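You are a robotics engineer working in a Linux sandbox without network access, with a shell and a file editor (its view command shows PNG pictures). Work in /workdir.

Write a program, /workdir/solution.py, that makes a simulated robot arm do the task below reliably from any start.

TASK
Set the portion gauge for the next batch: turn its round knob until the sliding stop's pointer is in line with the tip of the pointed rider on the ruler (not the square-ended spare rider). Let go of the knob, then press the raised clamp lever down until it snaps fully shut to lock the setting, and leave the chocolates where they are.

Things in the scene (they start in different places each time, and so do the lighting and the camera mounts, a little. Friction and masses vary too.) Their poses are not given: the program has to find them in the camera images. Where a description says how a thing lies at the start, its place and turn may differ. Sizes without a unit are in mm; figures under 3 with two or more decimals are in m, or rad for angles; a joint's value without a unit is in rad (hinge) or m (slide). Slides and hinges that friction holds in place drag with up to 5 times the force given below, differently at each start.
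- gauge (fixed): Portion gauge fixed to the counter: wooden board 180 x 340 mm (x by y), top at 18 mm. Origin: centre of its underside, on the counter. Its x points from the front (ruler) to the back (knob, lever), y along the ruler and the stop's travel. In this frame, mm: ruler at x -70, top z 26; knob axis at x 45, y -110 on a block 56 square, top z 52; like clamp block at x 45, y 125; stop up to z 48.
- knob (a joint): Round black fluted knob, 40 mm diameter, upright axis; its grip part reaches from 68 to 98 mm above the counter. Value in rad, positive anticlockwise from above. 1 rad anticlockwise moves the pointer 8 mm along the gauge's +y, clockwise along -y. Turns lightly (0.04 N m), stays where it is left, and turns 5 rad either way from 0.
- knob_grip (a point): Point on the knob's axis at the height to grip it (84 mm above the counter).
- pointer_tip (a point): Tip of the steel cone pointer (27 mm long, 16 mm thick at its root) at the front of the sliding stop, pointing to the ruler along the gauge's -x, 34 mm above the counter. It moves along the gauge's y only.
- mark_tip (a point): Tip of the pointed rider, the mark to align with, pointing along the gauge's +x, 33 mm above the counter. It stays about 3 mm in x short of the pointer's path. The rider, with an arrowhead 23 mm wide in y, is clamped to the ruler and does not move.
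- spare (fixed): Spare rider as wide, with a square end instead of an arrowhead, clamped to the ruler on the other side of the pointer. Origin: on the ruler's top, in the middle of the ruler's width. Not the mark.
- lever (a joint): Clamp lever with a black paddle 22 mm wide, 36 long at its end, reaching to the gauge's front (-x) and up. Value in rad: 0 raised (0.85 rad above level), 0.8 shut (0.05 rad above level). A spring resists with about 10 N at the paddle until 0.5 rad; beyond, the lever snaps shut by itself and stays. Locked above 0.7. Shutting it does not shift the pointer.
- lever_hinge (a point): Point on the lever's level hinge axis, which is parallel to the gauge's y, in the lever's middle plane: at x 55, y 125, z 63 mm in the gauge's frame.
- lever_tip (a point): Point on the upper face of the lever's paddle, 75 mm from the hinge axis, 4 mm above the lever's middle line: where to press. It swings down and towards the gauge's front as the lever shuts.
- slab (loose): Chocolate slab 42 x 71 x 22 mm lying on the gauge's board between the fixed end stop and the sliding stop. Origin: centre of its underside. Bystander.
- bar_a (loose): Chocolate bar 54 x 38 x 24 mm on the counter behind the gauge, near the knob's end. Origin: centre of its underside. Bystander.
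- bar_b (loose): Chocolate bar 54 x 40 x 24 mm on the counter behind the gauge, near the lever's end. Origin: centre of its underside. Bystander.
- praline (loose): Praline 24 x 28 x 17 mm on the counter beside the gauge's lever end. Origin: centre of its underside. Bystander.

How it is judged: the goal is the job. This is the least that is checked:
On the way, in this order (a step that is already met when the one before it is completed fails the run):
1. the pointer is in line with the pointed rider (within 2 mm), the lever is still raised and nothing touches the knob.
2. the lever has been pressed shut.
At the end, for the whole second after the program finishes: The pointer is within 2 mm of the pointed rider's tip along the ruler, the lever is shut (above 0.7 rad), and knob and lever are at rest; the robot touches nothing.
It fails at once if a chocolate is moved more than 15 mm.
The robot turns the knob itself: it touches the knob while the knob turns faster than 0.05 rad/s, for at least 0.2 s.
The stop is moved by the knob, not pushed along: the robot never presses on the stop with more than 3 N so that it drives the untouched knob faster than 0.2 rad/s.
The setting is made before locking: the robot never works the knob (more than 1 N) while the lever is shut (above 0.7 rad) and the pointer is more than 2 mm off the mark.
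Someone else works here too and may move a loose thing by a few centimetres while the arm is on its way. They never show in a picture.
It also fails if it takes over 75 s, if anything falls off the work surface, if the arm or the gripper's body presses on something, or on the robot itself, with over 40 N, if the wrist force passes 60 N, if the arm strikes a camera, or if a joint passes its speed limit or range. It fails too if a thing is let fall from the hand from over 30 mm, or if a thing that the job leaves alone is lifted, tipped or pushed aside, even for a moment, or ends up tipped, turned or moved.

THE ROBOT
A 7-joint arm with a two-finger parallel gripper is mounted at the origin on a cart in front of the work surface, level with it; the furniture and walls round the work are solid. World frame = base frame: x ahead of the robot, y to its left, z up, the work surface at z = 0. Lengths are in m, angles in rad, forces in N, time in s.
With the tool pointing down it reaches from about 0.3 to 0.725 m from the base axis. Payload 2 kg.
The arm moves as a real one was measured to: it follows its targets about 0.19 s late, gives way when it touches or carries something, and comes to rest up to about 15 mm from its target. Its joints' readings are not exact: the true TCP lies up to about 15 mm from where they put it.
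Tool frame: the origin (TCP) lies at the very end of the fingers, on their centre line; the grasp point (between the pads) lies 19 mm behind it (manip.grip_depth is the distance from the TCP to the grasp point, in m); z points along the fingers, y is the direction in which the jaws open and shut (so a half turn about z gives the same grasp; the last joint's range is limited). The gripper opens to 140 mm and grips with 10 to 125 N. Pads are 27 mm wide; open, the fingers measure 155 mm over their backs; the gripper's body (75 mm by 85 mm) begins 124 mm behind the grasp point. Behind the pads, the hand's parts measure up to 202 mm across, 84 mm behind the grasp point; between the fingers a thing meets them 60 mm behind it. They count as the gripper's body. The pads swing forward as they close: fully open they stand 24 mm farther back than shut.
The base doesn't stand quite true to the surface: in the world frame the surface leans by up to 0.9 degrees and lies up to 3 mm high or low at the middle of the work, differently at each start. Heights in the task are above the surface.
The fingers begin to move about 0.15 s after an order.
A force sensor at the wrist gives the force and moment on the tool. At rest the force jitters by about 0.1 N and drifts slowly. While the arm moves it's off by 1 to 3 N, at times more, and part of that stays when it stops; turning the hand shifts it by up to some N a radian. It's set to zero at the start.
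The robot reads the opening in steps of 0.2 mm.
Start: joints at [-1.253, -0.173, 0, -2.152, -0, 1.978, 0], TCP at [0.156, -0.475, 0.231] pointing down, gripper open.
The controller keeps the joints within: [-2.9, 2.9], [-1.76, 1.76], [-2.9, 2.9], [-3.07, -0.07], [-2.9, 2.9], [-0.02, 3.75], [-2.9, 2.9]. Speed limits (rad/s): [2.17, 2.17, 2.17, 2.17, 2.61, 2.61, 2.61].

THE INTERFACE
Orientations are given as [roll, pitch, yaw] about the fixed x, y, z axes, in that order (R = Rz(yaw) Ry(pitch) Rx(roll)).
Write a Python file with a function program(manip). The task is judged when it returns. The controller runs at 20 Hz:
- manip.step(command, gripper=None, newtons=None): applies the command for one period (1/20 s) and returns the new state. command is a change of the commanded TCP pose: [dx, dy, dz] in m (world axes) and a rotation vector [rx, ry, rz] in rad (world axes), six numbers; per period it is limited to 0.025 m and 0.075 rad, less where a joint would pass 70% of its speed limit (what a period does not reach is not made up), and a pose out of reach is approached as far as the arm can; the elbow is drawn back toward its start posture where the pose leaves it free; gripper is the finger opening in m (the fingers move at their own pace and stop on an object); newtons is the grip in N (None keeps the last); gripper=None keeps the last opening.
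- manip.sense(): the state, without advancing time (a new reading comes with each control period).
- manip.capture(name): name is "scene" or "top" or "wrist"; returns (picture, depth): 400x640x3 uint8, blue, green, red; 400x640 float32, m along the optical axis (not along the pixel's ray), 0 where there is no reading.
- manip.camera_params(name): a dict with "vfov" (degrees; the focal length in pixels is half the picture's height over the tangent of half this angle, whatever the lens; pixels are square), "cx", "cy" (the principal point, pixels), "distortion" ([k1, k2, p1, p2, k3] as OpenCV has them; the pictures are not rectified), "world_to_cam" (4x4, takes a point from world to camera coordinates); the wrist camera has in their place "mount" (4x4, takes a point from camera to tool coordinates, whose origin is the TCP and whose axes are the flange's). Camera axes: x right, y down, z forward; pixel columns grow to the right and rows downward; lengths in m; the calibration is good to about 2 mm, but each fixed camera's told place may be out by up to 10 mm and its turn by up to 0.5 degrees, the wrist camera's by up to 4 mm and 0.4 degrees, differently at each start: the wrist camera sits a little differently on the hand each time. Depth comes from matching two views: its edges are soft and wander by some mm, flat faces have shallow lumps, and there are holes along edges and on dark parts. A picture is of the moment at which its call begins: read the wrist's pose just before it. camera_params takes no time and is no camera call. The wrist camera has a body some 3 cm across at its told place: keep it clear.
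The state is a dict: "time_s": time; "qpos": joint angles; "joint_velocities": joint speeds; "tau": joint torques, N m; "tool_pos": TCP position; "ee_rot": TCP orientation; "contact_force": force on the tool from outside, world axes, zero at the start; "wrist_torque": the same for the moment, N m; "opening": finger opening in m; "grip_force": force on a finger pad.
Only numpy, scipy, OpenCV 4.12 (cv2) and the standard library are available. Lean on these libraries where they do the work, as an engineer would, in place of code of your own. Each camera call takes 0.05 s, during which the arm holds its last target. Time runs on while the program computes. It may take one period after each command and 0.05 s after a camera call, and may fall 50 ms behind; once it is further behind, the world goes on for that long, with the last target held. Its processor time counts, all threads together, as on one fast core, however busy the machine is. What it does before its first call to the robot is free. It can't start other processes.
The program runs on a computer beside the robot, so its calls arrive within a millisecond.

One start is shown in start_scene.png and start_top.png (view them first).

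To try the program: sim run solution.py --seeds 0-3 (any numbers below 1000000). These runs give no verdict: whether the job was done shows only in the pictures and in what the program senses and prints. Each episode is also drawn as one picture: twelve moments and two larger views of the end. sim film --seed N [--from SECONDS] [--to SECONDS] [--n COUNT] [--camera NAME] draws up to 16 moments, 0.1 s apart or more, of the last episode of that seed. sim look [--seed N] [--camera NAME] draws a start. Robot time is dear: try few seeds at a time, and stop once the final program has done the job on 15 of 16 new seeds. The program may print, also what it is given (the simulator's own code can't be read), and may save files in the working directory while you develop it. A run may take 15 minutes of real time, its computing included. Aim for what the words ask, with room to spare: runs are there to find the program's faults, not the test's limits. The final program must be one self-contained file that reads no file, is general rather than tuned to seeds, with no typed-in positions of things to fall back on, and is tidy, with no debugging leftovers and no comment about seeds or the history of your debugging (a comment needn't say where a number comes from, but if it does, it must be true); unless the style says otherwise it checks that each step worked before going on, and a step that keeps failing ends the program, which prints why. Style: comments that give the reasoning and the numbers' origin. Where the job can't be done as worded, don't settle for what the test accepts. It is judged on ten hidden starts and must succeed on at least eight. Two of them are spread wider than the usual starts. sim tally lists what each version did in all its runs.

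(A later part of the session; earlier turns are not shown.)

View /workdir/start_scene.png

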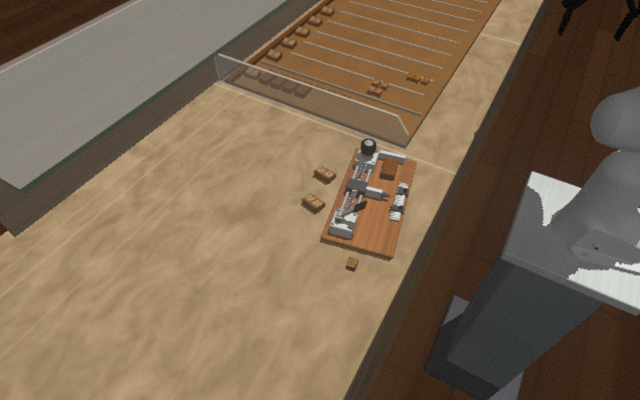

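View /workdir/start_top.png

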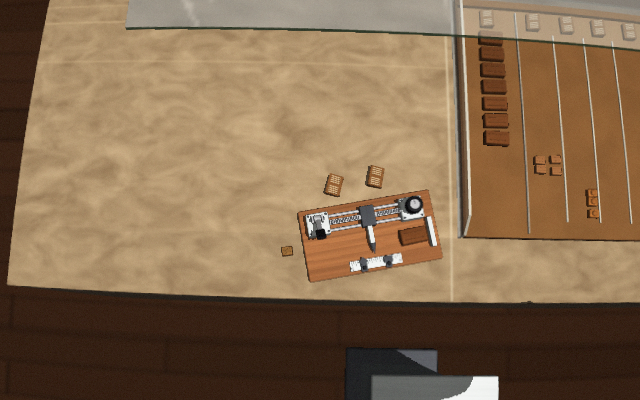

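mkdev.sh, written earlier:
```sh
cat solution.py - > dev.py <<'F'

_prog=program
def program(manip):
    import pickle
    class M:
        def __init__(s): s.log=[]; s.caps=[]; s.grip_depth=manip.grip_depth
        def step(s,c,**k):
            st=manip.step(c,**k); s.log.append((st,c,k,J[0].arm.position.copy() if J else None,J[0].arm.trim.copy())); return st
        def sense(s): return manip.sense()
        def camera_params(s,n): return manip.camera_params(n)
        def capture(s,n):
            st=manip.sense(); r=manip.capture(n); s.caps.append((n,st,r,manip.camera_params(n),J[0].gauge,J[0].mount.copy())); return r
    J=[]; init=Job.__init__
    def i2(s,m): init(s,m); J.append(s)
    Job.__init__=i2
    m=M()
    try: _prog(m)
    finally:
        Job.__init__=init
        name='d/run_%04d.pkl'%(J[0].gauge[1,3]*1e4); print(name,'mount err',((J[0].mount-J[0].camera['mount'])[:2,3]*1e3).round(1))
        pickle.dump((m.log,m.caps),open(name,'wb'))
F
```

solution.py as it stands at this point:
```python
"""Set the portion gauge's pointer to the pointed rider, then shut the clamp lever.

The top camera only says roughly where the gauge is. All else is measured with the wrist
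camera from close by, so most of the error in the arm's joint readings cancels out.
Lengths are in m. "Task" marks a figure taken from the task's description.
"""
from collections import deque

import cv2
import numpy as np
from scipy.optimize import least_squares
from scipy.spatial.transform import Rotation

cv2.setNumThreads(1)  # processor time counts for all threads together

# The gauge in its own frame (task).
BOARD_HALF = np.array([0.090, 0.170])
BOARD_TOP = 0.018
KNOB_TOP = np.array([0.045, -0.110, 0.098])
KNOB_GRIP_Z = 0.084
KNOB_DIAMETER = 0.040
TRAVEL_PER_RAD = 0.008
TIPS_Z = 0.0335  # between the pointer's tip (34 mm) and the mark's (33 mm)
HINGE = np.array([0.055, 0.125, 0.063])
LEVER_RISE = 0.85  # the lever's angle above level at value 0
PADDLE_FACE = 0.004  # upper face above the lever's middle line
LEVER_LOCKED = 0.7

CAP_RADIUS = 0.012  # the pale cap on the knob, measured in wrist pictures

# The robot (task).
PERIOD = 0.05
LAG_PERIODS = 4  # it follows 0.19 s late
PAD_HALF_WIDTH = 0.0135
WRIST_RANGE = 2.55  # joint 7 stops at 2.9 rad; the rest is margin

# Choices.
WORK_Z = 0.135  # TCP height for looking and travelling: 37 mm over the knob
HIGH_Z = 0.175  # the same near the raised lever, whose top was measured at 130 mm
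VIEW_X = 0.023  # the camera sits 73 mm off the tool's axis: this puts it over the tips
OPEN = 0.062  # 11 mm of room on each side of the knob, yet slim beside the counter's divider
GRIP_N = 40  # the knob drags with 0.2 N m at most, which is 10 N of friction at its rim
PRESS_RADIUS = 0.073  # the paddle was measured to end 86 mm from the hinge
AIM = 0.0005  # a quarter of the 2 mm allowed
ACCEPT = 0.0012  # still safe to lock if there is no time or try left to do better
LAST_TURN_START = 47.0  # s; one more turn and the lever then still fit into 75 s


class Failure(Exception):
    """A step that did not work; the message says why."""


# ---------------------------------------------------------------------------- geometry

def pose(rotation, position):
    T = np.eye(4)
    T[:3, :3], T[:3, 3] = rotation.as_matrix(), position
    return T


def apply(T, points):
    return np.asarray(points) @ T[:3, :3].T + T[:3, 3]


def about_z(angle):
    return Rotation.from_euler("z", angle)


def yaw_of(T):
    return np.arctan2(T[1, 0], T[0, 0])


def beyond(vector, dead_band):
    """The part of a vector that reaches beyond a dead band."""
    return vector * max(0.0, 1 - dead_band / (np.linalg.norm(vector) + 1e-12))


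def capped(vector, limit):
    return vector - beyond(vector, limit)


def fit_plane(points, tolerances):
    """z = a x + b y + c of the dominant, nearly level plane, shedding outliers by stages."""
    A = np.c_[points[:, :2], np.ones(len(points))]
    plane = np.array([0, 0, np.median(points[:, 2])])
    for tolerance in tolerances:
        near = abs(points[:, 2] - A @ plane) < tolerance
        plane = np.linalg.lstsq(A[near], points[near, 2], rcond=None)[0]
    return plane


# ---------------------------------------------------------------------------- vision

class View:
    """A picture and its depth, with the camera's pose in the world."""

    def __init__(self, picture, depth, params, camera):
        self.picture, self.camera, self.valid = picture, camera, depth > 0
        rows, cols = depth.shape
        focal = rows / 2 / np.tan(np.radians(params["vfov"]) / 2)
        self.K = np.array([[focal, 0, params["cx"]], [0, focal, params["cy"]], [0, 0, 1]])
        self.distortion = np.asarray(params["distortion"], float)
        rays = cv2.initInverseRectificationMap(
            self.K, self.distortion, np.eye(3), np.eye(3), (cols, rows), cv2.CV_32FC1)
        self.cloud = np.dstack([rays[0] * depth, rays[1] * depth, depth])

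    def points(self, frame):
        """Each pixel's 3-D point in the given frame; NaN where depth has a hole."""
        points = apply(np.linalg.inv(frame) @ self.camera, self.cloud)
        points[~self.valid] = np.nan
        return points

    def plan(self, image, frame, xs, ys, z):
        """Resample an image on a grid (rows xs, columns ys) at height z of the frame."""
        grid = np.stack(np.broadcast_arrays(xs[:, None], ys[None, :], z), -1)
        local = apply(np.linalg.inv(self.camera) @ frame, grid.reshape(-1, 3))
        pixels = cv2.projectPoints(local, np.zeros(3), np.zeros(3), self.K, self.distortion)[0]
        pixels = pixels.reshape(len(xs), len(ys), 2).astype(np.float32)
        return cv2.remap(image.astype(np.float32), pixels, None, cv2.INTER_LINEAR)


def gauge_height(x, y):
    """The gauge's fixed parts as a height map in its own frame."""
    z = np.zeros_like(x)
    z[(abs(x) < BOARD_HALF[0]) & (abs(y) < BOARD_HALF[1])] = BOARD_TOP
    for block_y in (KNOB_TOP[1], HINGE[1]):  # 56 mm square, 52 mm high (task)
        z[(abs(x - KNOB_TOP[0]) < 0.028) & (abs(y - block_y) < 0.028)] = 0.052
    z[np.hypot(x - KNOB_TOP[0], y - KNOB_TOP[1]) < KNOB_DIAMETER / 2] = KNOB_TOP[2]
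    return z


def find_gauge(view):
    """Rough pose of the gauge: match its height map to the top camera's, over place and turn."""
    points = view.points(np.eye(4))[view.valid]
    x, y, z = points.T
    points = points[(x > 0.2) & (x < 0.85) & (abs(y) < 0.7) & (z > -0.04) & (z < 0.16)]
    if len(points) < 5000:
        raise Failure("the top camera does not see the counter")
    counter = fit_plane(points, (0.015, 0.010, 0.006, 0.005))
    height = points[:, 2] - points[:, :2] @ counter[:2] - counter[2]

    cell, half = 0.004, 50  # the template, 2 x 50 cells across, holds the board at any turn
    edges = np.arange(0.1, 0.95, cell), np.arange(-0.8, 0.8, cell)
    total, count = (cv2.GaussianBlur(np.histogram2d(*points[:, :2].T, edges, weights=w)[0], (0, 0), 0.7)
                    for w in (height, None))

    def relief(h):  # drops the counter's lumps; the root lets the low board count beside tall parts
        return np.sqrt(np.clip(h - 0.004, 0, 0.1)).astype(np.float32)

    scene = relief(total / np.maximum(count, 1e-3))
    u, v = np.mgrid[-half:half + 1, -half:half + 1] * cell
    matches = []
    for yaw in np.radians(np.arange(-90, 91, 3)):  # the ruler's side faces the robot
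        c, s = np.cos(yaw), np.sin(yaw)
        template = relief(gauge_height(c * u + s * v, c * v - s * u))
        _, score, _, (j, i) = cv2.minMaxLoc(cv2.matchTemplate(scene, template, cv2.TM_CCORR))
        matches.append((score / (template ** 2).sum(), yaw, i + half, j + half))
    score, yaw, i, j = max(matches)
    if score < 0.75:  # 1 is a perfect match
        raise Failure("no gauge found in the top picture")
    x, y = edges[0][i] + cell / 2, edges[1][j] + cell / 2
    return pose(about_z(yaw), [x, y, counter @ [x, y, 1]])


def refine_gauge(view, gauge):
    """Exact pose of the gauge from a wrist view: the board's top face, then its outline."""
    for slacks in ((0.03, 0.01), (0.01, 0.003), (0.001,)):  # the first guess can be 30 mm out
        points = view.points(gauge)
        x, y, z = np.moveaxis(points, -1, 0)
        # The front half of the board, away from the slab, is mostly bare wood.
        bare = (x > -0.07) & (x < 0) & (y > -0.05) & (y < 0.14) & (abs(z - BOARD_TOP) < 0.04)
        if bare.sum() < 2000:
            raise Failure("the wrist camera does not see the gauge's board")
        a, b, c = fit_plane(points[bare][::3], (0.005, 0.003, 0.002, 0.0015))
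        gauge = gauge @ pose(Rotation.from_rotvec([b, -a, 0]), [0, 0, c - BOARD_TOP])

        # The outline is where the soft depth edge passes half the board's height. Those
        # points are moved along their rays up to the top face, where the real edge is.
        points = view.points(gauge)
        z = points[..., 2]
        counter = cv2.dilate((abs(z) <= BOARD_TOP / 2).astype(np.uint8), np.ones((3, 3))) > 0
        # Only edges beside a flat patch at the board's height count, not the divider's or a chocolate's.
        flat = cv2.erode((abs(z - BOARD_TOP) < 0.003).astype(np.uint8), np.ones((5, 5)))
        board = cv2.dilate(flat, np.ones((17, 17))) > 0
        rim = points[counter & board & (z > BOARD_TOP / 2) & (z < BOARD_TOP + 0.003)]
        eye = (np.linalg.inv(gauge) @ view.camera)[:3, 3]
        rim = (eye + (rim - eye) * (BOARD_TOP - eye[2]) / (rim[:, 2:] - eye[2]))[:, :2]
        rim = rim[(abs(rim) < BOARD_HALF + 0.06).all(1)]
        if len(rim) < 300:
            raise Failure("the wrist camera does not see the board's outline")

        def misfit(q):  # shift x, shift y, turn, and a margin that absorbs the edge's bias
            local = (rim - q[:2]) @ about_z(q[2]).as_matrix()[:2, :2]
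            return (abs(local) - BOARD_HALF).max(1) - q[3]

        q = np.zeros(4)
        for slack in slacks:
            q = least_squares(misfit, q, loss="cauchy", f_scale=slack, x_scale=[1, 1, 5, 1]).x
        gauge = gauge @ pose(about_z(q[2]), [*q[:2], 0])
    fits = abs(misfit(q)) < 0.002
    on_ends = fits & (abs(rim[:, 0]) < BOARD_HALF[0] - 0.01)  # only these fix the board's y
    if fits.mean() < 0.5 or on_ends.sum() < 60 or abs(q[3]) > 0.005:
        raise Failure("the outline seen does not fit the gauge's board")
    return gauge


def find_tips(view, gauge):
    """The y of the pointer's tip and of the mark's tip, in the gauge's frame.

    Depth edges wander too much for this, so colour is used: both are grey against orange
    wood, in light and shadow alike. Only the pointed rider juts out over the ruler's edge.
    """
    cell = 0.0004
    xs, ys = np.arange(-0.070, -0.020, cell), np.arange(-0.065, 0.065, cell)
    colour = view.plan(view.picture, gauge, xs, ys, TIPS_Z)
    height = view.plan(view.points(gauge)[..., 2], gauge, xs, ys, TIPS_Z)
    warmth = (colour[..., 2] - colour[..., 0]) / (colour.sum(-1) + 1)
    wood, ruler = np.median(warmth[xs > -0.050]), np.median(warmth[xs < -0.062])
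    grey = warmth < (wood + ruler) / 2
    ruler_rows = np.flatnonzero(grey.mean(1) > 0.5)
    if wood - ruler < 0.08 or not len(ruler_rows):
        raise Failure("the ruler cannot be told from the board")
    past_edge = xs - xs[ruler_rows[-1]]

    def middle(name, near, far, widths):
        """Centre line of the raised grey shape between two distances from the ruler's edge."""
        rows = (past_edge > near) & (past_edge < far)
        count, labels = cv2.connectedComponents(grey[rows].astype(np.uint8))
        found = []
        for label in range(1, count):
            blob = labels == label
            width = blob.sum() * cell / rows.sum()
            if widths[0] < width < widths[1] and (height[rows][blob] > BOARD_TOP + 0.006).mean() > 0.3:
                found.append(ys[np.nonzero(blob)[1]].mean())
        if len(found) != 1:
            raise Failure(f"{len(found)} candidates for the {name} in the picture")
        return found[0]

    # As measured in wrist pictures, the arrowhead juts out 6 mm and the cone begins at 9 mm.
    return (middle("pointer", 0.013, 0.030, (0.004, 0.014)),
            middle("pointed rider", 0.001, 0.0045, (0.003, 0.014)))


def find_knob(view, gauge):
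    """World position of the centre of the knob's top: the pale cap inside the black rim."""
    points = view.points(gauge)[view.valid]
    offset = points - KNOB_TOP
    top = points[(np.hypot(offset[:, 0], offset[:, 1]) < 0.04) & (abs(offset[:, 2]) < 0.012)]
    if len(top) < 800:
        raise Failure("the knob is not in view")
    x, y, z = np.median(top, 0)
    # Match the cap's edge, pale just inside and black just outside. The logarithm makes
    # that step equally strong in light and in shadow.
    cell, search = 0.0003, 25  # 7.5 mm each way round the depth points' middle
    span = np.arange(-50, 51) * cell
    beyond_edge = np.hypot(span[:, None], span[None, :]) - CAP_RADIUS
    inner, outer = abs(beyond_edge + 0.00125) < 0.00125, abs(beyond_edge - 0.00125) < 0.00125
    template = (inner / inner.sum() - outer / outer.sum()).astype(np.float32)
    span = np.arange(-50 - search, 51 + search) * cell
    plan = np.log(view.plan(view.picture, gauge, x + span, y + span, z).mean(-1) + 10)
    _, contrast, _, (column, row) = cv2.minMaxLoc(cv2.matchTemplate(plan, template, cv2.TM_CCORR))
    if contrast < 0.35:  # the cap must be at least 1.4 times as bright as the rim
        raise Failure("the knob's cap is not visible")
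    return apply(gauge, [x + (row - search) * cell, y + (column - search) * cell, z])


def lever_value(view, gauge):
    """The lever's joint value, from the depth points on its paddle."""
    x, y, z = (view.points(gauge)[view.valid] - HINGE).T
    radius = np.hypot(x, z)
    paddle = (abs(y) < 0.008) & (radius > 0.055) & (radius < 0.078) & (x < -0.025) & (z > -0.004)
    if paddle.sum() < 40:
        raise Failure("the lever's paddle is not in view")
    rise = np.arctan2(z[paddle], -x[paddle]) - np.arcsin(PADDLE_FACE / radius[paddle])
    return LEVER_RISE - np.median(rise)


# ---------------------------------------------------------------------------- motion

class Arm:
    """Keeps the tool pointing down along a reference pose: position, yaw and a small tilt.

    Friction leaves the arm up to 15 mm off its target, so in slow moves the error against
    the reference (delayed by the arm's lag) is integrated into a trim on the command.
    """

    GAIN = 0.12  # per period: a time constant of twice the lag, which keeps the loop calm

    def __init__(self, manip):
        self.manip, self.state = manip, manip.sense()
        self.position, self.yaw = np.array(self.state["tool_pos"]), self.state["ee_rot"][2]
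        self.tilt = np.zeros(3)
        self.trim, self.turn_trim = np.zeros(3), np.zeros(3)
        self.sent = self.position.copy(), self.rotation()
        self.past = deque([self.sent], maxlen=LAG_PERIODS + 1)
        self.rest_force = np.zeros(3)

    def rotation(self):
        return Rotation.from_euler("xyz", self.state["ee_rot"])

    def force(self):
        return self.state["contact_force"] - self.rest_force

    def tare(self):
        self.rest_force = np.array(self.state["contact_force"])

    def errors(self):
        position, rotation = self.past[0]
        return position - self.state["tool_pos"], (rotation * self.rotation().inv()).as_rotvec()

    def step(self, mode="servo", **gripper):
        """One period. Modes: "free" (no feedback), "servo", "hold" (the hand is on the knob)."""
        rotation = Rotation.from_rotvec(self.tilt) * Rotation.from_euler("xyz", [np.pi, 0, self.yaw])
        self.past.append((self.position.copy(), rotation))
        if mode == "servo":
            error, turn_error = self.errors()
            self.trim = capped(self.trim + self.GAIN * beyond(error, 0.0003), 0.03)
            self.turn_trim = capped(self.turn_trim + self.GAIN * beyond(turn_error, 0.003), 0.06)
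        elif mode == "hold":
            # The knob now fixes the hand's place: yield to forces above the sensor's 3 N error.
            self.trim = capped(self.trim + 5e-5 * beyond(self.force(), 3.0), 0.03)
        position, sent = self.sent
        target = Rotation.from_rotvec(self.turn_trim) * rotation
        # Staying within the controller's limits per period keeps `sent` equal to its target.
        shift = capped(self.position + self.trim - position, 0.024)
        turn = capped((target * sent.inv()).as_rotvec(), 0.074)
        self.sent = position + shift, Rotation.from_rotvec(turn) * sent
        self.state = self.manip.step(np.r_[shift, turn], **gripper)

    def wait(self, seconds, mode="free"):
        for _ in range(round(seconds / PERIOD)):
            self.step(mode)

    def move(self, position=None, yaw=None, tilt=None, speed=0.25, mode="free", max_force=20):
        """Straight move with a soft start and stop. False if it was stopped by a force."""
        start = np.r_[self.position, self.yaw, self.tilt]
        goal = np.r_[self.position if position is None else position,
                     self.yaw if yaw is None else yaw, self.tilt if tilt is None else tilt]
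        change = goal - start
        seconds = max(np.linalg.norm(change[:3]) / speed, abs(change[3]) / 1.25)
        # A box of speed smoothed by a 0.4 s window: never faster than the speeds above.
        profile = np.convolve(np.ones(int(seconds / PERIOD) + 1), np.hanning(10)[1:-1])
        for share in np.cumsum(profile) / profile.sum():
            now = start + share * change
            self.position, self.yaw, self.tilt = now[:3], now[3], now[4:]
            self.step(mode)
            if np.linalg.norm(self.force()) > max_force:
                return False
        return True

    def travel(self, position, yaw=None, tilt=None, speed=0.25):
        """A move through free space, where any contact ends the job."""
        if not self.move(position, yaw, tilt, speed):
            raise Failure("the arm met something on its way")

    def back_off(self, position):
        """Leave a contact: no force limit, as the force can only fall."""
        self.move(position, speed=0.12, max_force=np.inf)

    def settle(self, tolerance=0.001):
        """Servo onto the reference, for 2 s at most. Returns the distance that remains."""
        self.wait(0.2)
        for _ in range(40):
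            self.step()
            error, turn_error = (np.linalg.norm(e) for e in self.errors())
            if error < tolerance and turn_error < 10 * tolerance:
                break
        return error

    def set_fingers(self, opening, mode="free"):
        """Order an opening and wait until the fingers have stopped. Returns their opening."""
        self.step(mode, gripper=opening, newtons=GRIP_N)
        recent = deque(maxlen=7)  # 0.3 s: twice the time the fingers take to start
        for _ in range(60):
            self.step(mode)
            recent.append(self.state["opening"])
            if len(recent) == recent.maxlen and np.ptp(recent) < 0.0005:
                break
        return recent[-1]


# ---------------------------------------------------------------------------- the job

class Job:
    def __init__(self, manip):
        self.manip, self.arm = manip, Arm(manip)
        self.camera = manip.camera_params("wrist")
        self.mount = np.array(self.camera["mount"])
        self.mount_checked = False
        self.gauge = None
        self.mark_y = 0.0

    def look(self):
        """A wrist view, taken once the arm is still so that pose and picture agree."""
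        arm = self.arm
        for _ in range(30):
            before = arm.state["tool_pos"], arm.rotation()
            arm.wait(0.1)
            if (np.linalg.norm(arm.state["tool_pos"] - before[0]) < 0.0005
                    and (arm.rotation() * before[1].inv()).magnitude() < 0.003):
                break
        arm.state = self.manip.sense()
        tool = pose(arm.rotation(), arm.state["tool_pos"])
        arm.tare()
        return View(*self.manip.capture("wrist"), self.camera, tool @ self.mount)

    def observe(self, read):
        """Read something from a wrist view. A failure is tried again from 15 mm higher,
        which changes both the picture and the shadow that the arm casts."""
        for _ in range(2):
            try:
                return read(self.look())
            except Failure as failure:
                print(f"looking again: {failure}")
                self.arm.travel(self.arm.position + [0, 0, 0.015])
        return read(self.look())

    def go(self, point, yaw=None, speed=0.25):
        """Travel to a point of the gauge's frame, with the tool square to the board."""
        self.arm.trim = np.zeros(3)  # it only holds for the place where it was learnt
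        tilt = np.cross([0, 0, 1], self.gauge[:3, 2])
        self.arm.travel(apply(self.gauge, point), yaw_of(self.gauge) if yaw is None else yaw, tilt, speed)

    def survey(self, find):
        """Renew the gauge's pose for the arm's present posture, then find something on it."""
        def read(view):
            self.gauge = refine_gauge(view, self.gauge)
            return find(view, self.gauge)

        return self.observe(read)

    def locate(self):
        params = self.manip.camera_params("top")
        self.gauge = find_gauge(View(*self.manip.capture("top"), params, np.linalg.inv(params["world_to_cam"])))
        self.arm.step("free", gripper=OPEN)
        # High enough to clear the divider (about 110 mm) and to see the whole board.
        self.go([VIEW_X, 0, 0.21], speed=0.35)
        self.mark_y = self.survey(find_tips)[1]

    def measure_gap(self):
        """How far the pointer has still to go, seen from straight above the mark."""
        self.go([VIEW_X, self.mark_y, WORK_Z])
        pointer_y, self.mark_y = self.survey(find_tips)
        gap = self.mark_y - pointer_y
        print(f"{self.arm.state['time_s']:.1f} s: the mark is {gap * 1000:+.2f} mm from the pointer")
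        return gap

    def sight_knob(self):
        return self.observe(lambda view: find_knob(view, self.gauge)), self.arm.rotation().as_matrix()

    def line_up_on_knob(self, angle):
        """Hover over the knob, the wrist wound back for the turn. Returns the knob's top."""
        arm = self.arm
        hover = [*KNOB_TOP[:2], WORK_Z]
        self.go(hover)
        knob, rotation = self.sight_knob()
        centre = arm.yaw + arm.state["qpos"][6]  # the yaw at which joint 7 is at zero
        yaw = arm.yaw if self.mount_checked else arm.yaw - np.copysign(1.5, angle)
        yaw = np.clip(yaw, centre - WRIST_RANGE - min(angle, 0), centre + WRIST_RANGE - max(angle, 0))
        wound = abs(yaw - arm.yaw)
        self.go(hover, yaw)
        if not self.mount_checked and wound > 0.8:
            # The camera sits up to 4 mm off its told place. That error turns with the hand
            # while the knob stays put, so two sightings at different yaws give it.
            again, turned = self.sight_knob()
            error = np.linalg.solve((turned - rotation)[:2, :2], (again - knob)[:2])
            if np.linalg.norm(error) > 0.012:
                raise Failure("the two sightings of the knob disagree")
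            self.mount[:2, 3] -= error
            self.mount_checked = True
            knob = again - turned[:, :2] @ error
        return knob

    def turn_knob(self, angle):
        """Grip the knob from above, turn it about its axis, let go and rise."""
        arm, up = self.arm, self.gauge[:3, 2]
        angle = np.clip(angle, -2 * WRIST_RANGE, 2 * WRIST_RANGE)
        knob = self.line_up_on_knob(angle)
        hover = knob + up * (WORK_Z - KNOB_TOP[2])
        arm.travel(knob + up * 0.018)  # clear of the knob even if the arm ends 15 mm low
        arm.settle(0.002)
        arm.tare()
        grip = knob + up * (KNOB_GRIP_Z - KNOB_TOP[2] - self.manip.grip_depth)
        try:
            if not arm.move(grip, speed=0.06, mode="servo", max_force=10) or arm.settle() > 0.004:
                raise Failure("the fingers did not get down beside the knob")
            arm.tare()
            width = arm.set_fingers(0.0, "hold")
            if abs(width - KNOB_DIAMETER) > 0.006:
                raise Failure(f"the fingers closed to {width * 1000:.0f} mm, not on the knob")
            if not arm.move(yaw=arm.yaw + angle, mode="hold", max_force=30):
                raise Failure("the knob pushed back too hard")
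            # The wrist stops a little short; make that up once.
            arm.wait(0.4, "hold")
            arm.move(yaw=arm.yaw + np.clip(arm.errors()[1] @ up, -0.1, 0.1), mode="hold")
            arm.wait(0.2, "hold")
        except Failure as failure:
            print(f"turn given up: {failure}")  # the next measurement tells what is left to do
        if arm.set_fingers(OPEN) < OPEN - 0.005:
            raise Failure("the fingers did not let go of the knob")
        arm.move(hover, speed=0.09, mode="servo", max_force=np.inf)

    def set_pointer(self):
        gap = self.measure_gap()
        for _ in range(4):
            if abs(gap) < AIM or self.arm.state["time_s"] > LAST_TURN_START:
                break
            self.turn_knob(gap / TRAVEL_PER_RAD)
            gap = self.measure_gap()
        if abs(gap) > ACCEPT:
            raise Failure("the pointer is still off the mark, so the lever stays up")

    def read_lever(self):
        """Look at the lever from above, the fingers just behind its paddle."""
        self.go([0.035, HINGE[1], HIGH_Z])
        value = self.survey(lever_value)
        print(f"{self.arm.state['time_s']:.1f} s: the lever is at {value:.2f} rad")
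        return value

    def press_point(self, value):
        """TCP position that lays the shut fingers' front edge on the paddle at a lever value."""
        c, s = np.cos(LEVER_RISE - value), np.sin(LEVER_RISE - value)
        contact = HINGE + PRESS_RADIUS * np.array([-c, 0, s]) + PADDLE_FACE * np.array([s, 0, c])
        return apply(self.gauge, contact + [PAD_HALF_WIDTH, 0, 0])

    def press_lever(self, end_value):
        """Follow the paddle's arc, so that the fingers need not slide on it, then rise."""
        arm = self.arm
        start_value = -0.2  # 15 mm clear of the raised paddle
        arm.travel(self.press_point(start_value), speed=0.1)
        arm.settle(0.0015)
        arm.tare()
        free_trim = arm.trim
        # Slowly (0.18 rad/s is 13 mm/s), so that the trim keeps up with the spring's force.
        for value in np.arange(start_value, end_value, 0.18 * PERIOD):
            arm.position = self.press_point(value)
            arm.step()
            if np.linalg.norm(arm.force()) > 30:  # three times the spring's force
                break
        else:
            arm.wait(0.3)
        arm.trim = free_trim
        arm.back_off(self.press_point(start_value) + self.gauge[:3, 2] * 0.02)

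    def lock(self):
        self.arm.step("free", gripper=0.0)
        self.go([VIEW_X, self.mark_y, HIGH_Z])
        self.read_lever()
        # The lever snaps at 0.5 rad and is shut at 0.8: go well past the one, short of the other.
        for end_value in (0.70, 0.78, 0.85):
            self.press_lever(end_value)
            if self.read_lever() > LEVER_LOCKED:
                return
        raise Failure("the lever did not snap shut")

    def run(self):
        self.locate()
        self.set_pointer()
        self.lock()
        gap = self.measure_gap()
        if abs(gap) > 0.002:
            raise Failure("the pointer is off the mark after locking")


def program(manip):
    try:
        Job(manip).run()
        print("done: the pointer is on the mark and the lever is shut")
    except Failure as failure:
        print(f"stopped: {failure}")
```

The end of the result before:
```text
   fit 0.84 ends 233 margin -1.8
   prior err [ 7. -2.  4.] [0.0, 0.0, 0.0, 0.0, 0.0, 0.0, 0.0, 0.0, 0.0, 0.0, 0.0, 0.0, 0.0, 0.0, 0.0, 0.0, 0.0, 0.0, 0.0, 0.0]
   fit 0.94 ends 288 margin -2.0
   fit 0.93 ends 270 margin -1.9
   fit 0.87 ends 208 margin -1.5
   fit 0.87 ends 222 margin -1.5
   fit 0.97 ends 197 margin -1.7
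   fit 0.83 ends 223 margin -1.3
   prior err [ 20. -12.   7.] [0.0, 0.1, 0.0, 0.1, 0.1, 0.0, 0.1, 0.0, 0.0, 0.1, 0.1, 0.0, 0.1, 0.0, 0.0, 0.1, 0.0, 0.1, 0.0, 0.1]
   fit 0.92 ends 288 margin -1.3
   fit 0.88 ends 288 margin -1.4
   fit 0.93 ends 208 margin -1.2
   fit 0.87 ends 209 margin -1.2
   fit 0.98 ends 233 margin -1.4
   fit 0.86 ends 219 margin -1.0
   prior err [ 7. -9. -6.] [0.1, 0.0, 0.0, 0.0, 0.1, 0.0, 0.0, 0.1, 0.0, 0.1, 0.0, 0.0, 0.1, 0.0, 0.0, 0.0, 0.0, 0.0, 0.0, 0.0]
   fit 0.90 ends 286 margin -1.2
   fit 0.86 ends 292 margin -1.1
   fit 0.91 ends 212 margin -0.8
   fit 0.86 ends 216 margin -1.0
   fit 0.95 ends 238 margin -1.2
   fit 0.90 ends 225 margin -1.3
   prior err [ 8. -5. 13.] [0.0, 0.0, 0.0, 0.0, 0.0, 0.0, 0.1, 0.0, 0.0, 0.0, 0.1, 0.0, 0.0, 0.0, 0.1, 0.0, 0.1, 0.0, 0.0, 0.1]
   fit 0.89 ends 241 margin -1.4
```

```bash
cd /workdir; sed -i 's/^LAST_TURN_START = 47.0.*/LAST_TURN_START = 40.0  # s; one more turn (up to 19 s) and the lever (15 s) still fit into 75 s/' solution.py; rm d/run_*; sh mkdev.sh; cat dev.py - > fault.py <<'E'
_t,_p=Job.turn_knob,Job.press_lever
def t(s,a):
    k=0.85 if not hasattr(s,'t1') else 1; s.t1=1; _t(s,a*k)
def p(s,e):
    k=e if hasattr(s,'p1') else 0.02; s.p1=1; _p(s,k)
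Job.turn_knob,Job.press_lever=t,p
E
sim run fault.py --seeds 5
```

```text
seed 5: ran (54.58 s, 1.28 s of it while the program computed)
  peaks (forces smoothed over 0.04 s; joint_speed as a share of its limit): {'wrist_N': 12.82, 'joint_speed': 0.58}
  printed:
    5.5 s: the mark is +20.29 mm from the pointer
    21.2 s: the mark is +2.81 mm from the pointer
    33.5 s: the mark is +0.04 mm from the pointer
    35.8 s: the lever is at -0.01 rad
    41.3 s: the lever is at -0.01 rad
    51.6 s: the lever is at 0.80 rad
    53.1 s: the mark is +0.24 mm from the pointer
    done: the pointer is on the mark and the lever is shut
    d/run_2402.pkl mount err [2.2 1.4]
seed 5 drawn, picture: /workdir/pics/film_13_5.png
1 run
```

```bash
cd /workdir; sim run solution.py --seeds 100-107
```

```text
seed 100: ran (37.87 s, 0.47 s of it while the program computed)
  peaks (forces smoothed over 0.04 s; joint_speed as a share of its limit): {'wrist_N': 13.01, 'joint_speed': 0.52}
  printed:
    5.7 s: the mark is +27.00 mm from the pointer
    22.9 s: the mark is -0.11 mm from the pointer
    25.0 s: the lever is at 0.01 rad
    35.0 s: the lever is at 0.80 rad
    36.4 s: the mark is +0.08 mm from the pointer
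    done: the pointer is on the mark and the lever is shut
seed 101: ran (37.62 s, 0.52 s of it while the program computed)
  peaks (forces smoothed over 0.04 s; joint_speed as a share of its limit): {'wrist_N': 13.45, 'joint_speed': 0.48}
  printed:
    5.4 s: the mark is -26.10 mm from the pointer
    22.1 s: the mark is +0.18 mm from the pointer
    24.6 s: the lever is at -0.02 rad
    34.5 s: the lever is at 0.80 rad
    36.2 s: the mark is +0.25 mm from the pointer
    done: the pointer is on the mark and the lever is shut
seed 102: ran (36.97 s, 0.57 s of it while the program computed)
  peaks (forces smoothed over 0.04 s; joint_speed as a share of its limit): {'wrist_N': 14.29, 'joint_speed': 0.48}
  printed:
    4.8 s: the mark is -30.71 mm from the pointer
    22.5 s: the mark is +0.03 mm from the pointer
    25.0 s: the lever is at -0.00 rad
    33.8 s: the lever is at 0.80 rad
    35.5 s: the mark is +0.15 mm from the pointer
    done: the pointer is on the mark and the lever is shut
seed 103: ran (36.55 s, 0.6 s of it while the program computed)
  peaks (forces smoothed over 0.04 s; joint_speed as a share of its limit): {'wrist_N': 13.43, 'joint_speed': 0.55}
  printed:
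    looking again: the outline seen does not fit the gauge's board
    5.8 s: the mark is +16.20 mm from the pointer
    21.1 s: the mark is -0.20 mm from the pointer
    23.3 s: the lever is at -0.01 rad
    33.6 s: the lever is at 0.80 rad
    35.1 s: the mark is +0.02 mm from the pointer
    done: the pointer is on the mark and the lever is shut
seed 104: ran (37.49 s, 0.54 s of it while the program computed)
  peaks (forces smoothed over 0.04 s; joint_speed as a share of its limit): {'wrist_N': 12.67, 'joint_speed': 0.53}
  printed:
    5.6 s: the mark is +27.13 mm from the pointer
    23.6 s: the mark is -0.25 mm from the pointer
    25.7 s: the lever is at 0.00 rad
    34.6 s: the lever is at 0.80 rad
    36.1 s: the mark is -0.15 mm from the pointer
    done: the pointer is on the mark and the lever is shut
seed 105: ran (36.75 s, 0.45 s of it while the program computed)
  peaks (forces smoothed over 0.04 s; joint_speed as a share of its limit): {'wrist_N': 14.12, 'joint_speed': 0.48}
  printed:
    5.0 s: the mark is -27.38 mm from the pointer
    21.8 s: the mark is -0.22 mm from the pointer
    24.2 s: the lever is at -0.01 rad
    33.6 s: the lever is at 0.80 rad
    35.3 s: the mark is -0.14 mm from the pointer
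    done: the pointer is on the mark and the lever is shut
seed 106: ran (35.67 s, 0.57 s of it while the program computed)
  peaks (forces smoothed over 0.04 s; joint_speed as a share of its limit): {'wrist_N': 14.35, 'joint_speed': 0.54}
  printed:
    4.8 s: the mark is +24.42 mm from the pointer
    21.5 s: the mark is -0.07 mm from the pointer
    23.8 s: the lever is at 0.00 rad
    32.7 s: the lever is at 0.80 rad
    34.2 s: the mark is -0.11 mm from the pointer
    done: the pointer is on the mark and the lever is shut
seed 107: ran (34.04 s, 0.59 s of it while the program computed)
  peaks (forces smoothed over 0.04 s; joint_speed as a share of its limit): {'wrist_N': 13.91, 'joint_speed': 0.48}
  printed:
    4.7 s: the mark is -17.99 mm from the pointer
    19.8 s: the mark is +0.29 mm from the pointer
    22.1 s: the lever is at -0.01 rad
    30.9 s: the lever is at 0.80 rad
    32.6 s: the mark is +0.12 mm from the pointer
    done: the pointer is on the mark and the lever is shut
seed 100 drawn, picture: /workdir/pics/film_21_100.png
seed 101 drawn, picture: /workdir/pics/film_21_101.png
seed 102 drawn, picture: /workdir/pics/film_21_102.png
seed 103 drawn, picture: /workdir/pics/film_21_103.png
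seed 104 drawn, picture: /workdir/pics/film_21_104.png
seed 105 drawn, picture: /workdir/pics/film_21_105.png
seed 106 drawn, picture: /workdir/pics/film_21_106.png
seed 107 drawn, picture: /workdir/pics/film_21_107.png
8 run
```

```bash
cd /workdir; rm d/run_*; sim run dev.py --seeds 103 | grep -E "look|done|stop"; python3 off.py d/run_*; python3 - <<'E'
import pickle,numpy as np,cv2,glob
L,C=pickle.load(open(glob.glob('d/run_*')[0],'rb'))
rows=[np.hstack([C[i][2][0] for i in (1,2)])]
ends=[cv2.imread(f'pics/film_21_{s}.png')[675:,:600][40:300,100:500] for s in range(100,108)]
g=np.vstack([np.hstack(ends[:4]),np.hstack(ends[4:])])
cv2.imwrite('v.png',np.vstack([np.pad(rows[0],((0,0),(0,320),(0,0))),g]))
E
```

View /workdir/v.png

```text
    done: the pointer is on the mark and the lever is shut
d/run_1648.pkl
   score 1.1301678
   fit 0.82 ends 220 margin -1.8
   warmth 0.27 0.00 edge -57.2
      pointer w 8.9 raised 1.00
      pointed rider w 5.5 raised 0.93
   prior err [  8. -20.  12.] [0.1, 0.1, 0.1, 0.1, 0.1, 0.1, 0.1, 0.0, 0.1, 0.1, 0.1, 0.0, 0.1, 0.1, 0.0, 0.1, 0.1, 0.1, 0.1, 0.1]
   fit 0.82 ends 239 margin -1.9
   warmth 0.26 -0.01 edge -57.2
      pointer w 9.0 raised 0.99
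      pointed rider w 6.0 raised 1.00
   cap contrast 0.66 2.4 -0.3
   cap contrast 0.76 0.0 -2.6999999999999997
   fit 0.80 ends 231 margin -2.0
   warmth 0.26 -0.01 edge -56.8
      pointer w 9.0 raised 0.96
      pointed rider w 5.6 raised 0.94
   fit 0.87 ends 206 margin -1.4
   fit 0.84 ends 215 margin -1.5
   fit 0.79 ends 241 margin -1.9
   warmth 0.26 -0.01 edge -57.2
      pointer w 8.8 raised 0.95
      pointed rider w 6.1 raised 0.98
```

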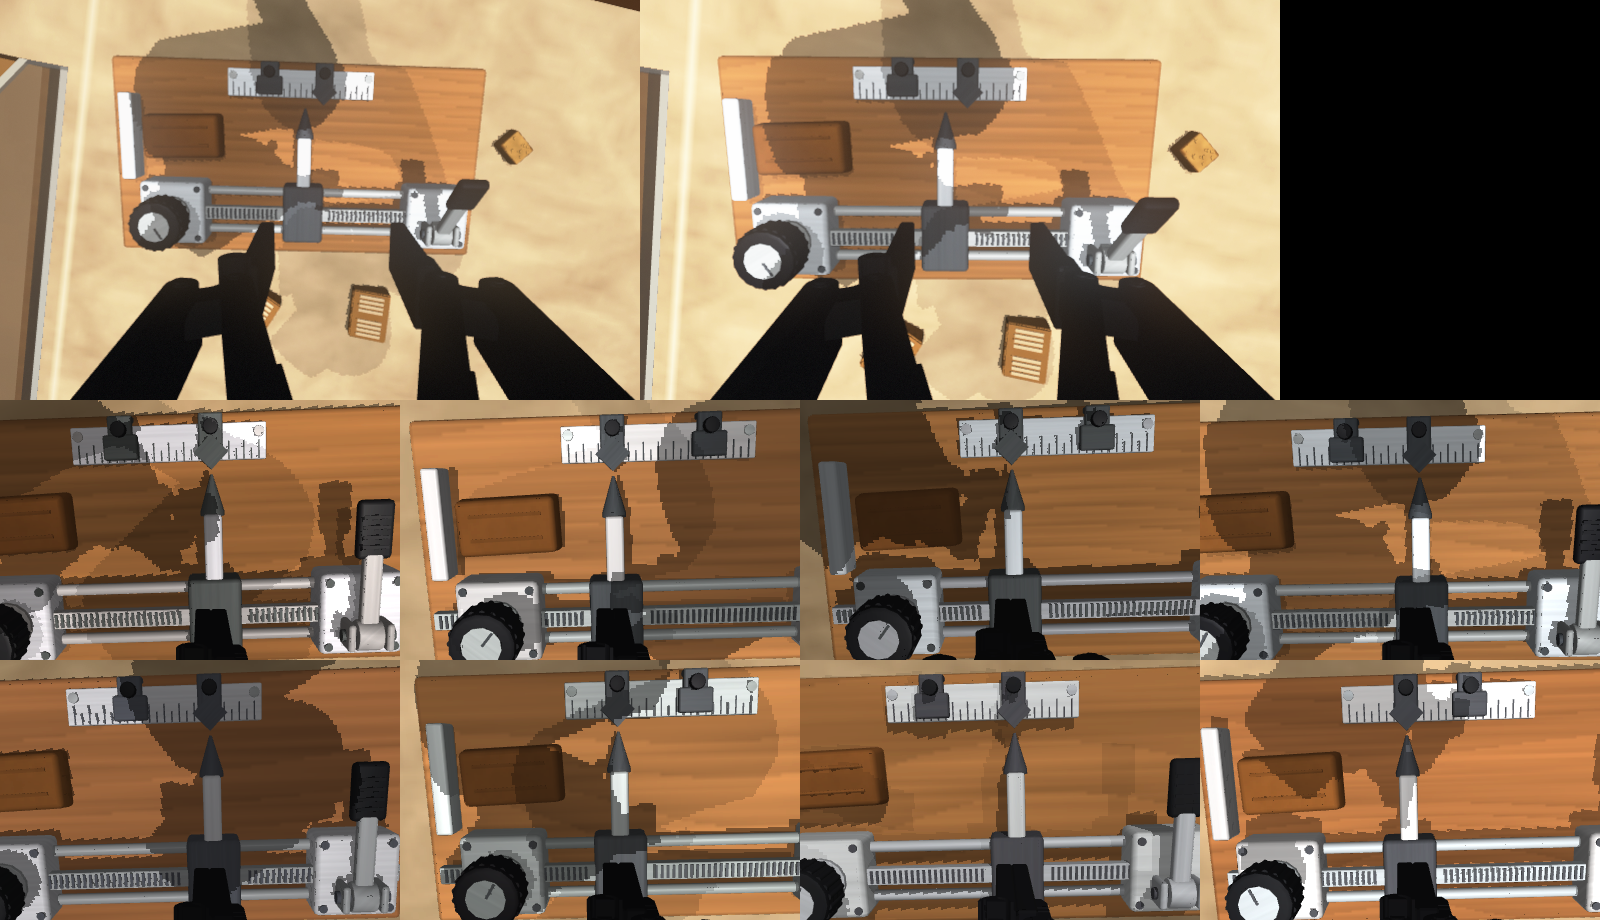

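```bash
cd /workdir; cat > st.py <<'E'
import pickle,glob
src=open('solution.py').read().replace("    if fits.mean() <","    INFO.append((fits.mean(),on_ends.sum(),q[3]*1e3,len(rim)))\n    if fits.mean() <")
exec(src); rng=np.random.default_rng(0)
L,C=pickle.load(open('d/run_1648.pkl','rb'))
for i in (1,2):
  n,st,(im,d),p,G,mount=C[i]
  for amp in (0,1,1.5):
    INFO=[]; bad=0
    for k in range(25):
        w=[cv2.GaussianBlur(rng.normal(size=d.shape).astype('f4'),(0,0),12) for _ in 'xy']; w=[a/a.std()*amp for a in w]
        u,v=np.meshgrid(np.arange(640,dtype='f4'),np.arange(400,dtype='f4'))
        d2=cv2.remap(d,u+w[0],v+w[1],cv2.INTER_NEAREST); d2=d2+(d2>0)*rng.normal(size=d.shape)*amp*.0005
        V=View(im,d2,p,pose(Rotation.from_euler('xyz',st['ee_rot']),st['tool_pos'])@mount)
        try: refine_gauge(V,G@pose(about_z(rng.uniform(-.05,.05)),rng.uniform(-1,1,3)*.008))
        except Failure as e: bad+=1
    I=np.array(INFO); print(i,amp,bad,I.min(0).round(2),I.mean(0).round(2))
E
python3 st.py
```

```text
1 0 0 [ 8.000e-01  2.170e+02 -1.760e+00  1.003e+03] [ 8.10000e-01  2.21240e+02 -1.73000e+00  1.01836e+03]
1 1 0 [ 7.10e-01  1.85e+02 -2.09e+00  9.30e+02] [ 7.80000e-01  2.09160e+02 -1.63000e+00  1.00164e+03]
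1 1.5 0 [ 6.30e-01  1.52e+02 -2.76e+00  8.50e+02] [ 7.2000e-01  1.9256e+02 -1.7500e+00  9.6868e+02]
2 0 0 [ 8.000e-01  2.390e+02 -1.940e+00  1.086e+03] [ 8.20000e-01  2.39960e+02 -1.93000e+00  1.09608e+03]
2 1 0 [ 7.000e-01  2.090e+02 -2.220e+00  1.042e+03] [ 8.00000e-01  2.43120e+02 -1.94000e+00  1.13276e+03]
2 1.5 0 [ 7.000e-01  1.640e+02 -2.820e+00  1.019e+03] [ 7.80000e-01  2.32040e+02 -2.14000e+00  1.11856e+03]
```

```bash
cd /workdir; sim run solution.py --seeds 108-115 | grep -v drawn; python3 - <<'E'
import numpy as np,cv2,glob
ends=[cv2.resize(cv2.imread(sorted(glob.glob(f'pics/film_*_{s}.png'))[-1])[675:],None,fx=.7,fy=.7,interpolation=cv2.INTER_AREA) for s in range(108,116)]
cv2.imwrite('v.png',np.vstack([np.hstack(ends[i:i+2]) for i in range(0,8,2)]))
E
sim tally
```

View /workdir/v.png

```text
seed 108: ran (34.65 s, 0.55 s of it while the program computed)
  peaks (forces smoothed over 0.04 s; joint_speed as a share of its limit): {'wrist_N': 13.51, 'joint_speed': 0.48}
  printed:
    4.6 s: the mark is -21.05 mm from the pointer
    20.3 s: the mark is -0.02 mm from the pointer
    22.7 s: the lever is at -0.00 rad
    31.5 s: the lever is at 0.80 rad
    33.2 s: the mark is -0.14 mm from the pointer
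    done: the pointer is on the mark and the lever is shut
seed 109: ran (36.23 s, 0.53 s of it while the program computed)
  peaks (forces smoothed over 0.04 s; joint_speed as a share of its limit): {'wrist_N': 13.12, 'joint_speed': 0.54}
  printed:
    5.7 s: the mark is +24.69 mm from the pointer
    22.3 s: the mark is -0.02 mm from the pointer
    24.5 s: the lever is at -0.00 rad
    33.4 s: the lever is at 0.80 rad
    34.8 s: the mark is -0.09 mm from the pointer
    done: the pointer is on the mark and the lever is shut
seed 110: ran (37.79 s, 0.49 s of it while the program computed)
  peaks (forces smoothed over 0.04 s; joint_speed as a share of its limit): {'wrist_N': 13.66, 'joint_speed': 0.53}
  printed:
    6.0 s: the mark is +30.62 mm from the pointer
    23.9 s: the mark is +0.12 mm from the pointer
    26.1 s: the lever is at -0.01 rad
    35.0 s: the lever is at 0.80 rad
    36.4 s: the mark is -0.02 mm from the pointer
    done: the pointer is on the mark and the lever is shut
seed 111: ran (35.93 s, 0.53 s of it while the program computed)
  peaks (forces smoothed over 0.04 s; joint_speed as a share of its limit): {'wrist_N': 12.51, 'joint_speed': 0.55}
  printed:
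    5.8 s: the mark is +21.42 mm from the pointer
    21.9 s: the mark is -0.10 mm from the pointer
    24.1 s: the lever is at -0.00 rad
    33.0 s: the lever is at 0.80 rad
    34.5 s: the mark is -0.20 mm from the pointer
    done: the pointer is on the mark and the lever is shut
seed 112: ran (37.04 s, 0.54 s of it while the program computed)
  peaks (forces smoothed over 0.04 s; joint_speed as a share of its limit): {'wrist_N': 12.84, 'joint_speed': 0.54}
  printed:
    6.2 s: the mark is +23.45 mm from the pointer
    23.1 s: the mark is -0.13 mm from the pointer
    25.3 s: the lever is at -0.00 rad
    34.2 s: the lever is at 0.80 rad
    35.6 s: the mark is +0.04 mm from the pointer
    done: the pointer is on the mark and the lever is shut
seed 113: ran (35.3 s, 0.6 s of it while the program computed)
  peaks (forces smoothed over 0.04 s; joint_speed as a share of its limit): {'wrist_N': 12.99, 'joint_speed': 0.48}
  printed:
    5.4 s: the mark is -20.09 mm from the pointer
    21.0 s: the mark is +0.09 mm from the pointer
    23.4 s: the lever is at -0.00 rad
    32.1 s: the lever is at 0.80 rad
    33.9 s: the mark is +0.21 mm from the pointer
    done: the pointer is on the mark and the lever is shut
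seed 114: ran (41.51 s, 0.86 s of it while the program computed)
  peaks (forces smoothed over 0.04 s; joint_speed as a share of its limit): {'wrist_N': 12.42, 'joint_speed': 0.5}
  printed:
    looking again: the outline seen does not fit the gauge's board
    looking again: the outline seen does not fit the gauge's board
    7.9 s: the mark is +31.98 mm from the pointer
    looking again: the outline seen does not fit the gauge's board
    looking again: the outline seen does not fit the gauge's board
    27.8 s: the mark is -0.15 mm from the pointer
    29.7 s: the lever is at -0.01 rad
    38.6 s: the lever is at 0.79 rad
    40.1 s: the mark is -0.23 mm from the pointer
    done: the pointer is on the mark and the lever is shut
seed 115: ran (35.62 s, 0.52 s of it while the program computed)
  peaks (forces smoothed over 0.04 s; joint_speed as a share of its limit): {'wrist_N': 14.02, 'joint_speed': 0.48}
  printed:
    5.0 s: the mark is -24.08 mm from the pointer
    21.3 s: the mark is +0.23 mm from the pointer
    23.7 s: the lever is at -0.01 rad
    32.5 s: the lever is at 0.80 rad
    34.2 s: the mark is +0.08 mm from the pointer
    done: the pointer is on the mark and the lever is shut
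8 run
version 1, p0.py: 4 runs, on seeds 0-3; peak wrist force 0 N, highest fall 0 mm, largest shift of a thing to be left alone 0 mm
version 2, p1.py: 2 runs, on seeds 0-1; peak wrist force 2 N, highest fall 0 mm, largest shift of a thing to be left alone 0 mm
version 3, dev.py: 2 runs, on seeds 0-1; peak wrist force 14 N, highest fall 0 mm, largest shift of a thing to be left alone 0 mm
version 4, dev.py: 4 runs, on seeds 2-5; peak wrist force 16 N, highest fall 0 mm, largest shift of a thing to be left alone 0 mm
version 5, fault.py: 1 runs, on seeds 5; peak wrist force 13 N, highest fall 0 mm, largest shift of a thing to be left alone 0 mm
version 6, solution.py as it stands: 16 runs, on seeds 100-115; peak wrist force 14 N, highest fall 0 mm, largest shift of a thing to be left alone 0 mm
version 7, dev.py: 1 runs, on seeds 103; peak wrist force 14 N, highest fall 0 mm, largest shift of a thing to be left alone 0 mm
```

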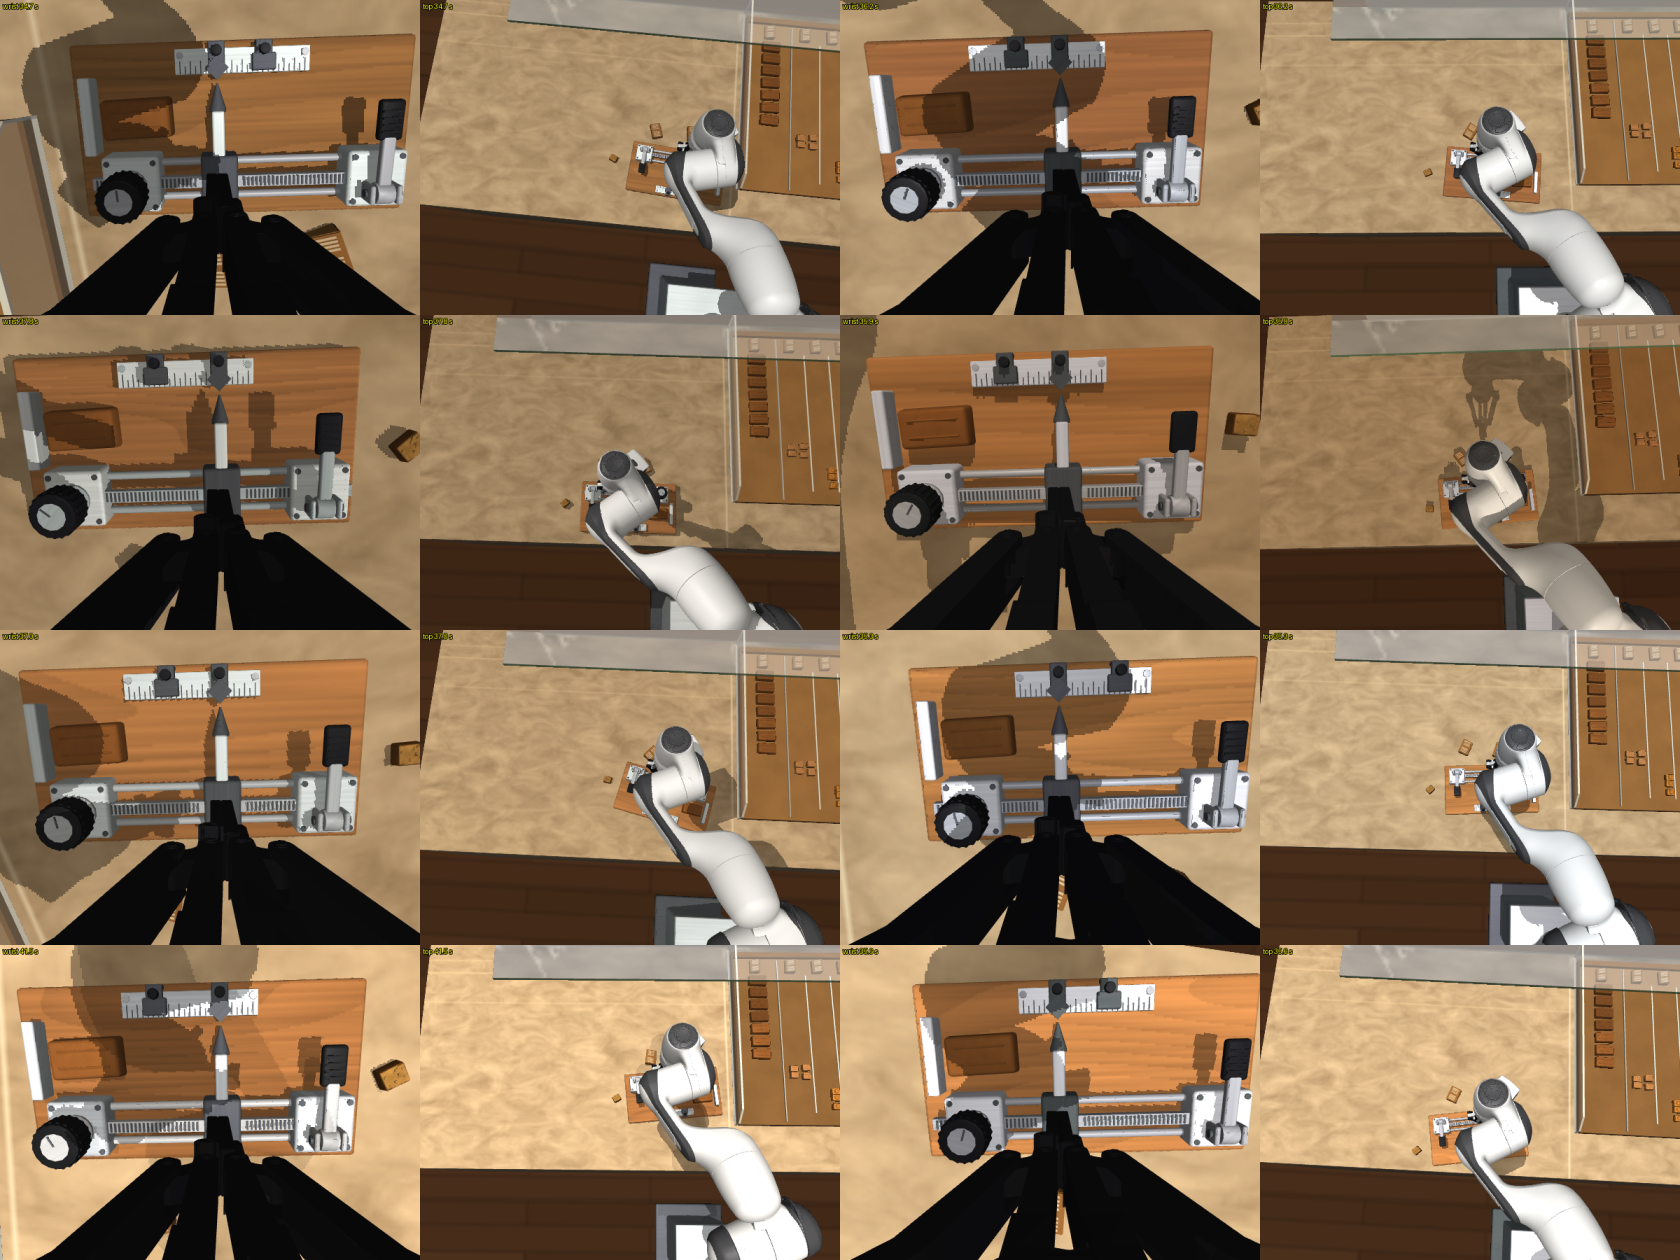

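```bash
cd /workdir; cat > st.py <<'E'
import pickle,glob,sys
src=open(sys.argv[1]).read().replace("    if fits.mean() <","    INFO[:]=[round(fits.mean(),2),on_ends.sum(),*(q[3:]*1e3).round(1)]\n    if fits.mean() <")
exec(src); INFO=[]
L,C=pickle.load(open('d/run_1648.pkl','rb'))
for i in (1,2,6):
  n,st,(im,d),p,G,mount=C[i]
  for sc in (.98,.99,.995,1,1.013,1.03,1.045):
        V=View(im,d*sc,p,pose(Rotation.from_euler('xyz',st['ee_rot']),st['tool_pos'])@mount)
        try: g=refine_gauge(V,G); r=((g[:3,3]*1e3).round(1),round(yaw_of(g),4),round(np.diff(find_tips(V,g))[0]*1e3,2) if i<6 else round(lever_value(V,g),2))
        except Failure as e: r=e
        print(i,sc,[float(x) for x in INFO],r)
E
python3 st.py solution.py
```

```text
1 0.98 [0.69, 118.0, -3.5] (array([544.4, 167.4,  10. ]), np.float64(0.1747), np.float64(15.59))
1 0.99 [0.77, 201.0, -2.8] (array([545.2, 165.9,   6. ]), np.float64(0.175), np.float64(15.8))
1 0.995 [0.8, 215.0, -2.3] (array([545.5, 165.9,   4. ]), np.float64(0.175), np.float64(15.91))
1 1 [0.82, 220.0, -1.8] (array([545.8, 165.9,   2.1]), np.float64(0.175), np.float64(15.91))
1 1.013 [0.82, 217.0, -0.2] (array([546.7, 165.8,  -3.2]), np.float64(0.1746), np.float64(16.21))
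1 1.03 [0.78, 197.0, 1.7] (array([547.9, 165.9, -10. ]), np.float64(0.174), np.float64(16.41))
1 1.045 [0.7, 109.0, 2.8] (array([548.3, 167.7, -16. ]), np.float64(0.1742), np.float64(16.64))
2 0.98 [0.66, 151.0, -3.6] (array([544. , 165.7,   8.8]), np.float64(0.1764), np.float64(15.69))
2 0.99 [0.78, 229.0, -3.0] (array([544.2, 166.8,   5.4]), np.float64(0.1765), np.float64(15.92))
2 0.995 [0.82, 239.0, -2.5] (array([544.5, 167. ,   3.7]), np.float64(0.1762), np.float64(15.92))
2 1 [0.82, 239.0, -1.9] (array([544.8, 167.2,   2. ]), np.float64(0.1761), np.float64(16.06))
2 1.013 [0.84, 238.0, -0.4] (array([545.8, 167.2,  -2.4]), np.float64(0.1758), np.float64(16.15))
2 1.03 [0.81, 183.0, 1.4] (array([546.8, 167.9,  -8.1]), np.float64(0.1763), np.float64(16.46))
2 1.045 [0.75, 144.0, 2.5] (array([547.3, 169.4, -13.2]), np.float64(0.1762), np.float64(16.8))
6 0.98 [0.87, 213.0, -3.1] (array([543.4, 166.4,  10.9]), np.float64(0.1762), np.float64(0.02))
6 0.99 [0.87, 208.0, -2.3] (array([544. , 166.1,   7.2]), np.float64(0.1762), np.float64(0.0))
6 0.995 [0.87, 209.0, -1.8] (array([544.3, 166. ,   5.3]), np.float64(0.1764), np.float64(-0.0))
6 1 [0.87, 206.0, -1.4] (array([544.6, 165.9,   3.4]), np.float64(0.1764), np.float64(-0.01))
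6 1.013 [0.88, 203.0, -0.2] (array([545.3, 165.6,  -1.5]), np.float64(0.1764), np.float64(-0.02))
6 1.03 [0.9, 199.0, 1.2] (array([546.3, 165.2,  -7.8]), np.float64(0.1762), np.float64(-0.04))
6 1.045 [0.9, 195.0, 2.6] (array([547.2, 164.8, -13.5]), np.float64(0.1763), np.float64(-0.06))
```

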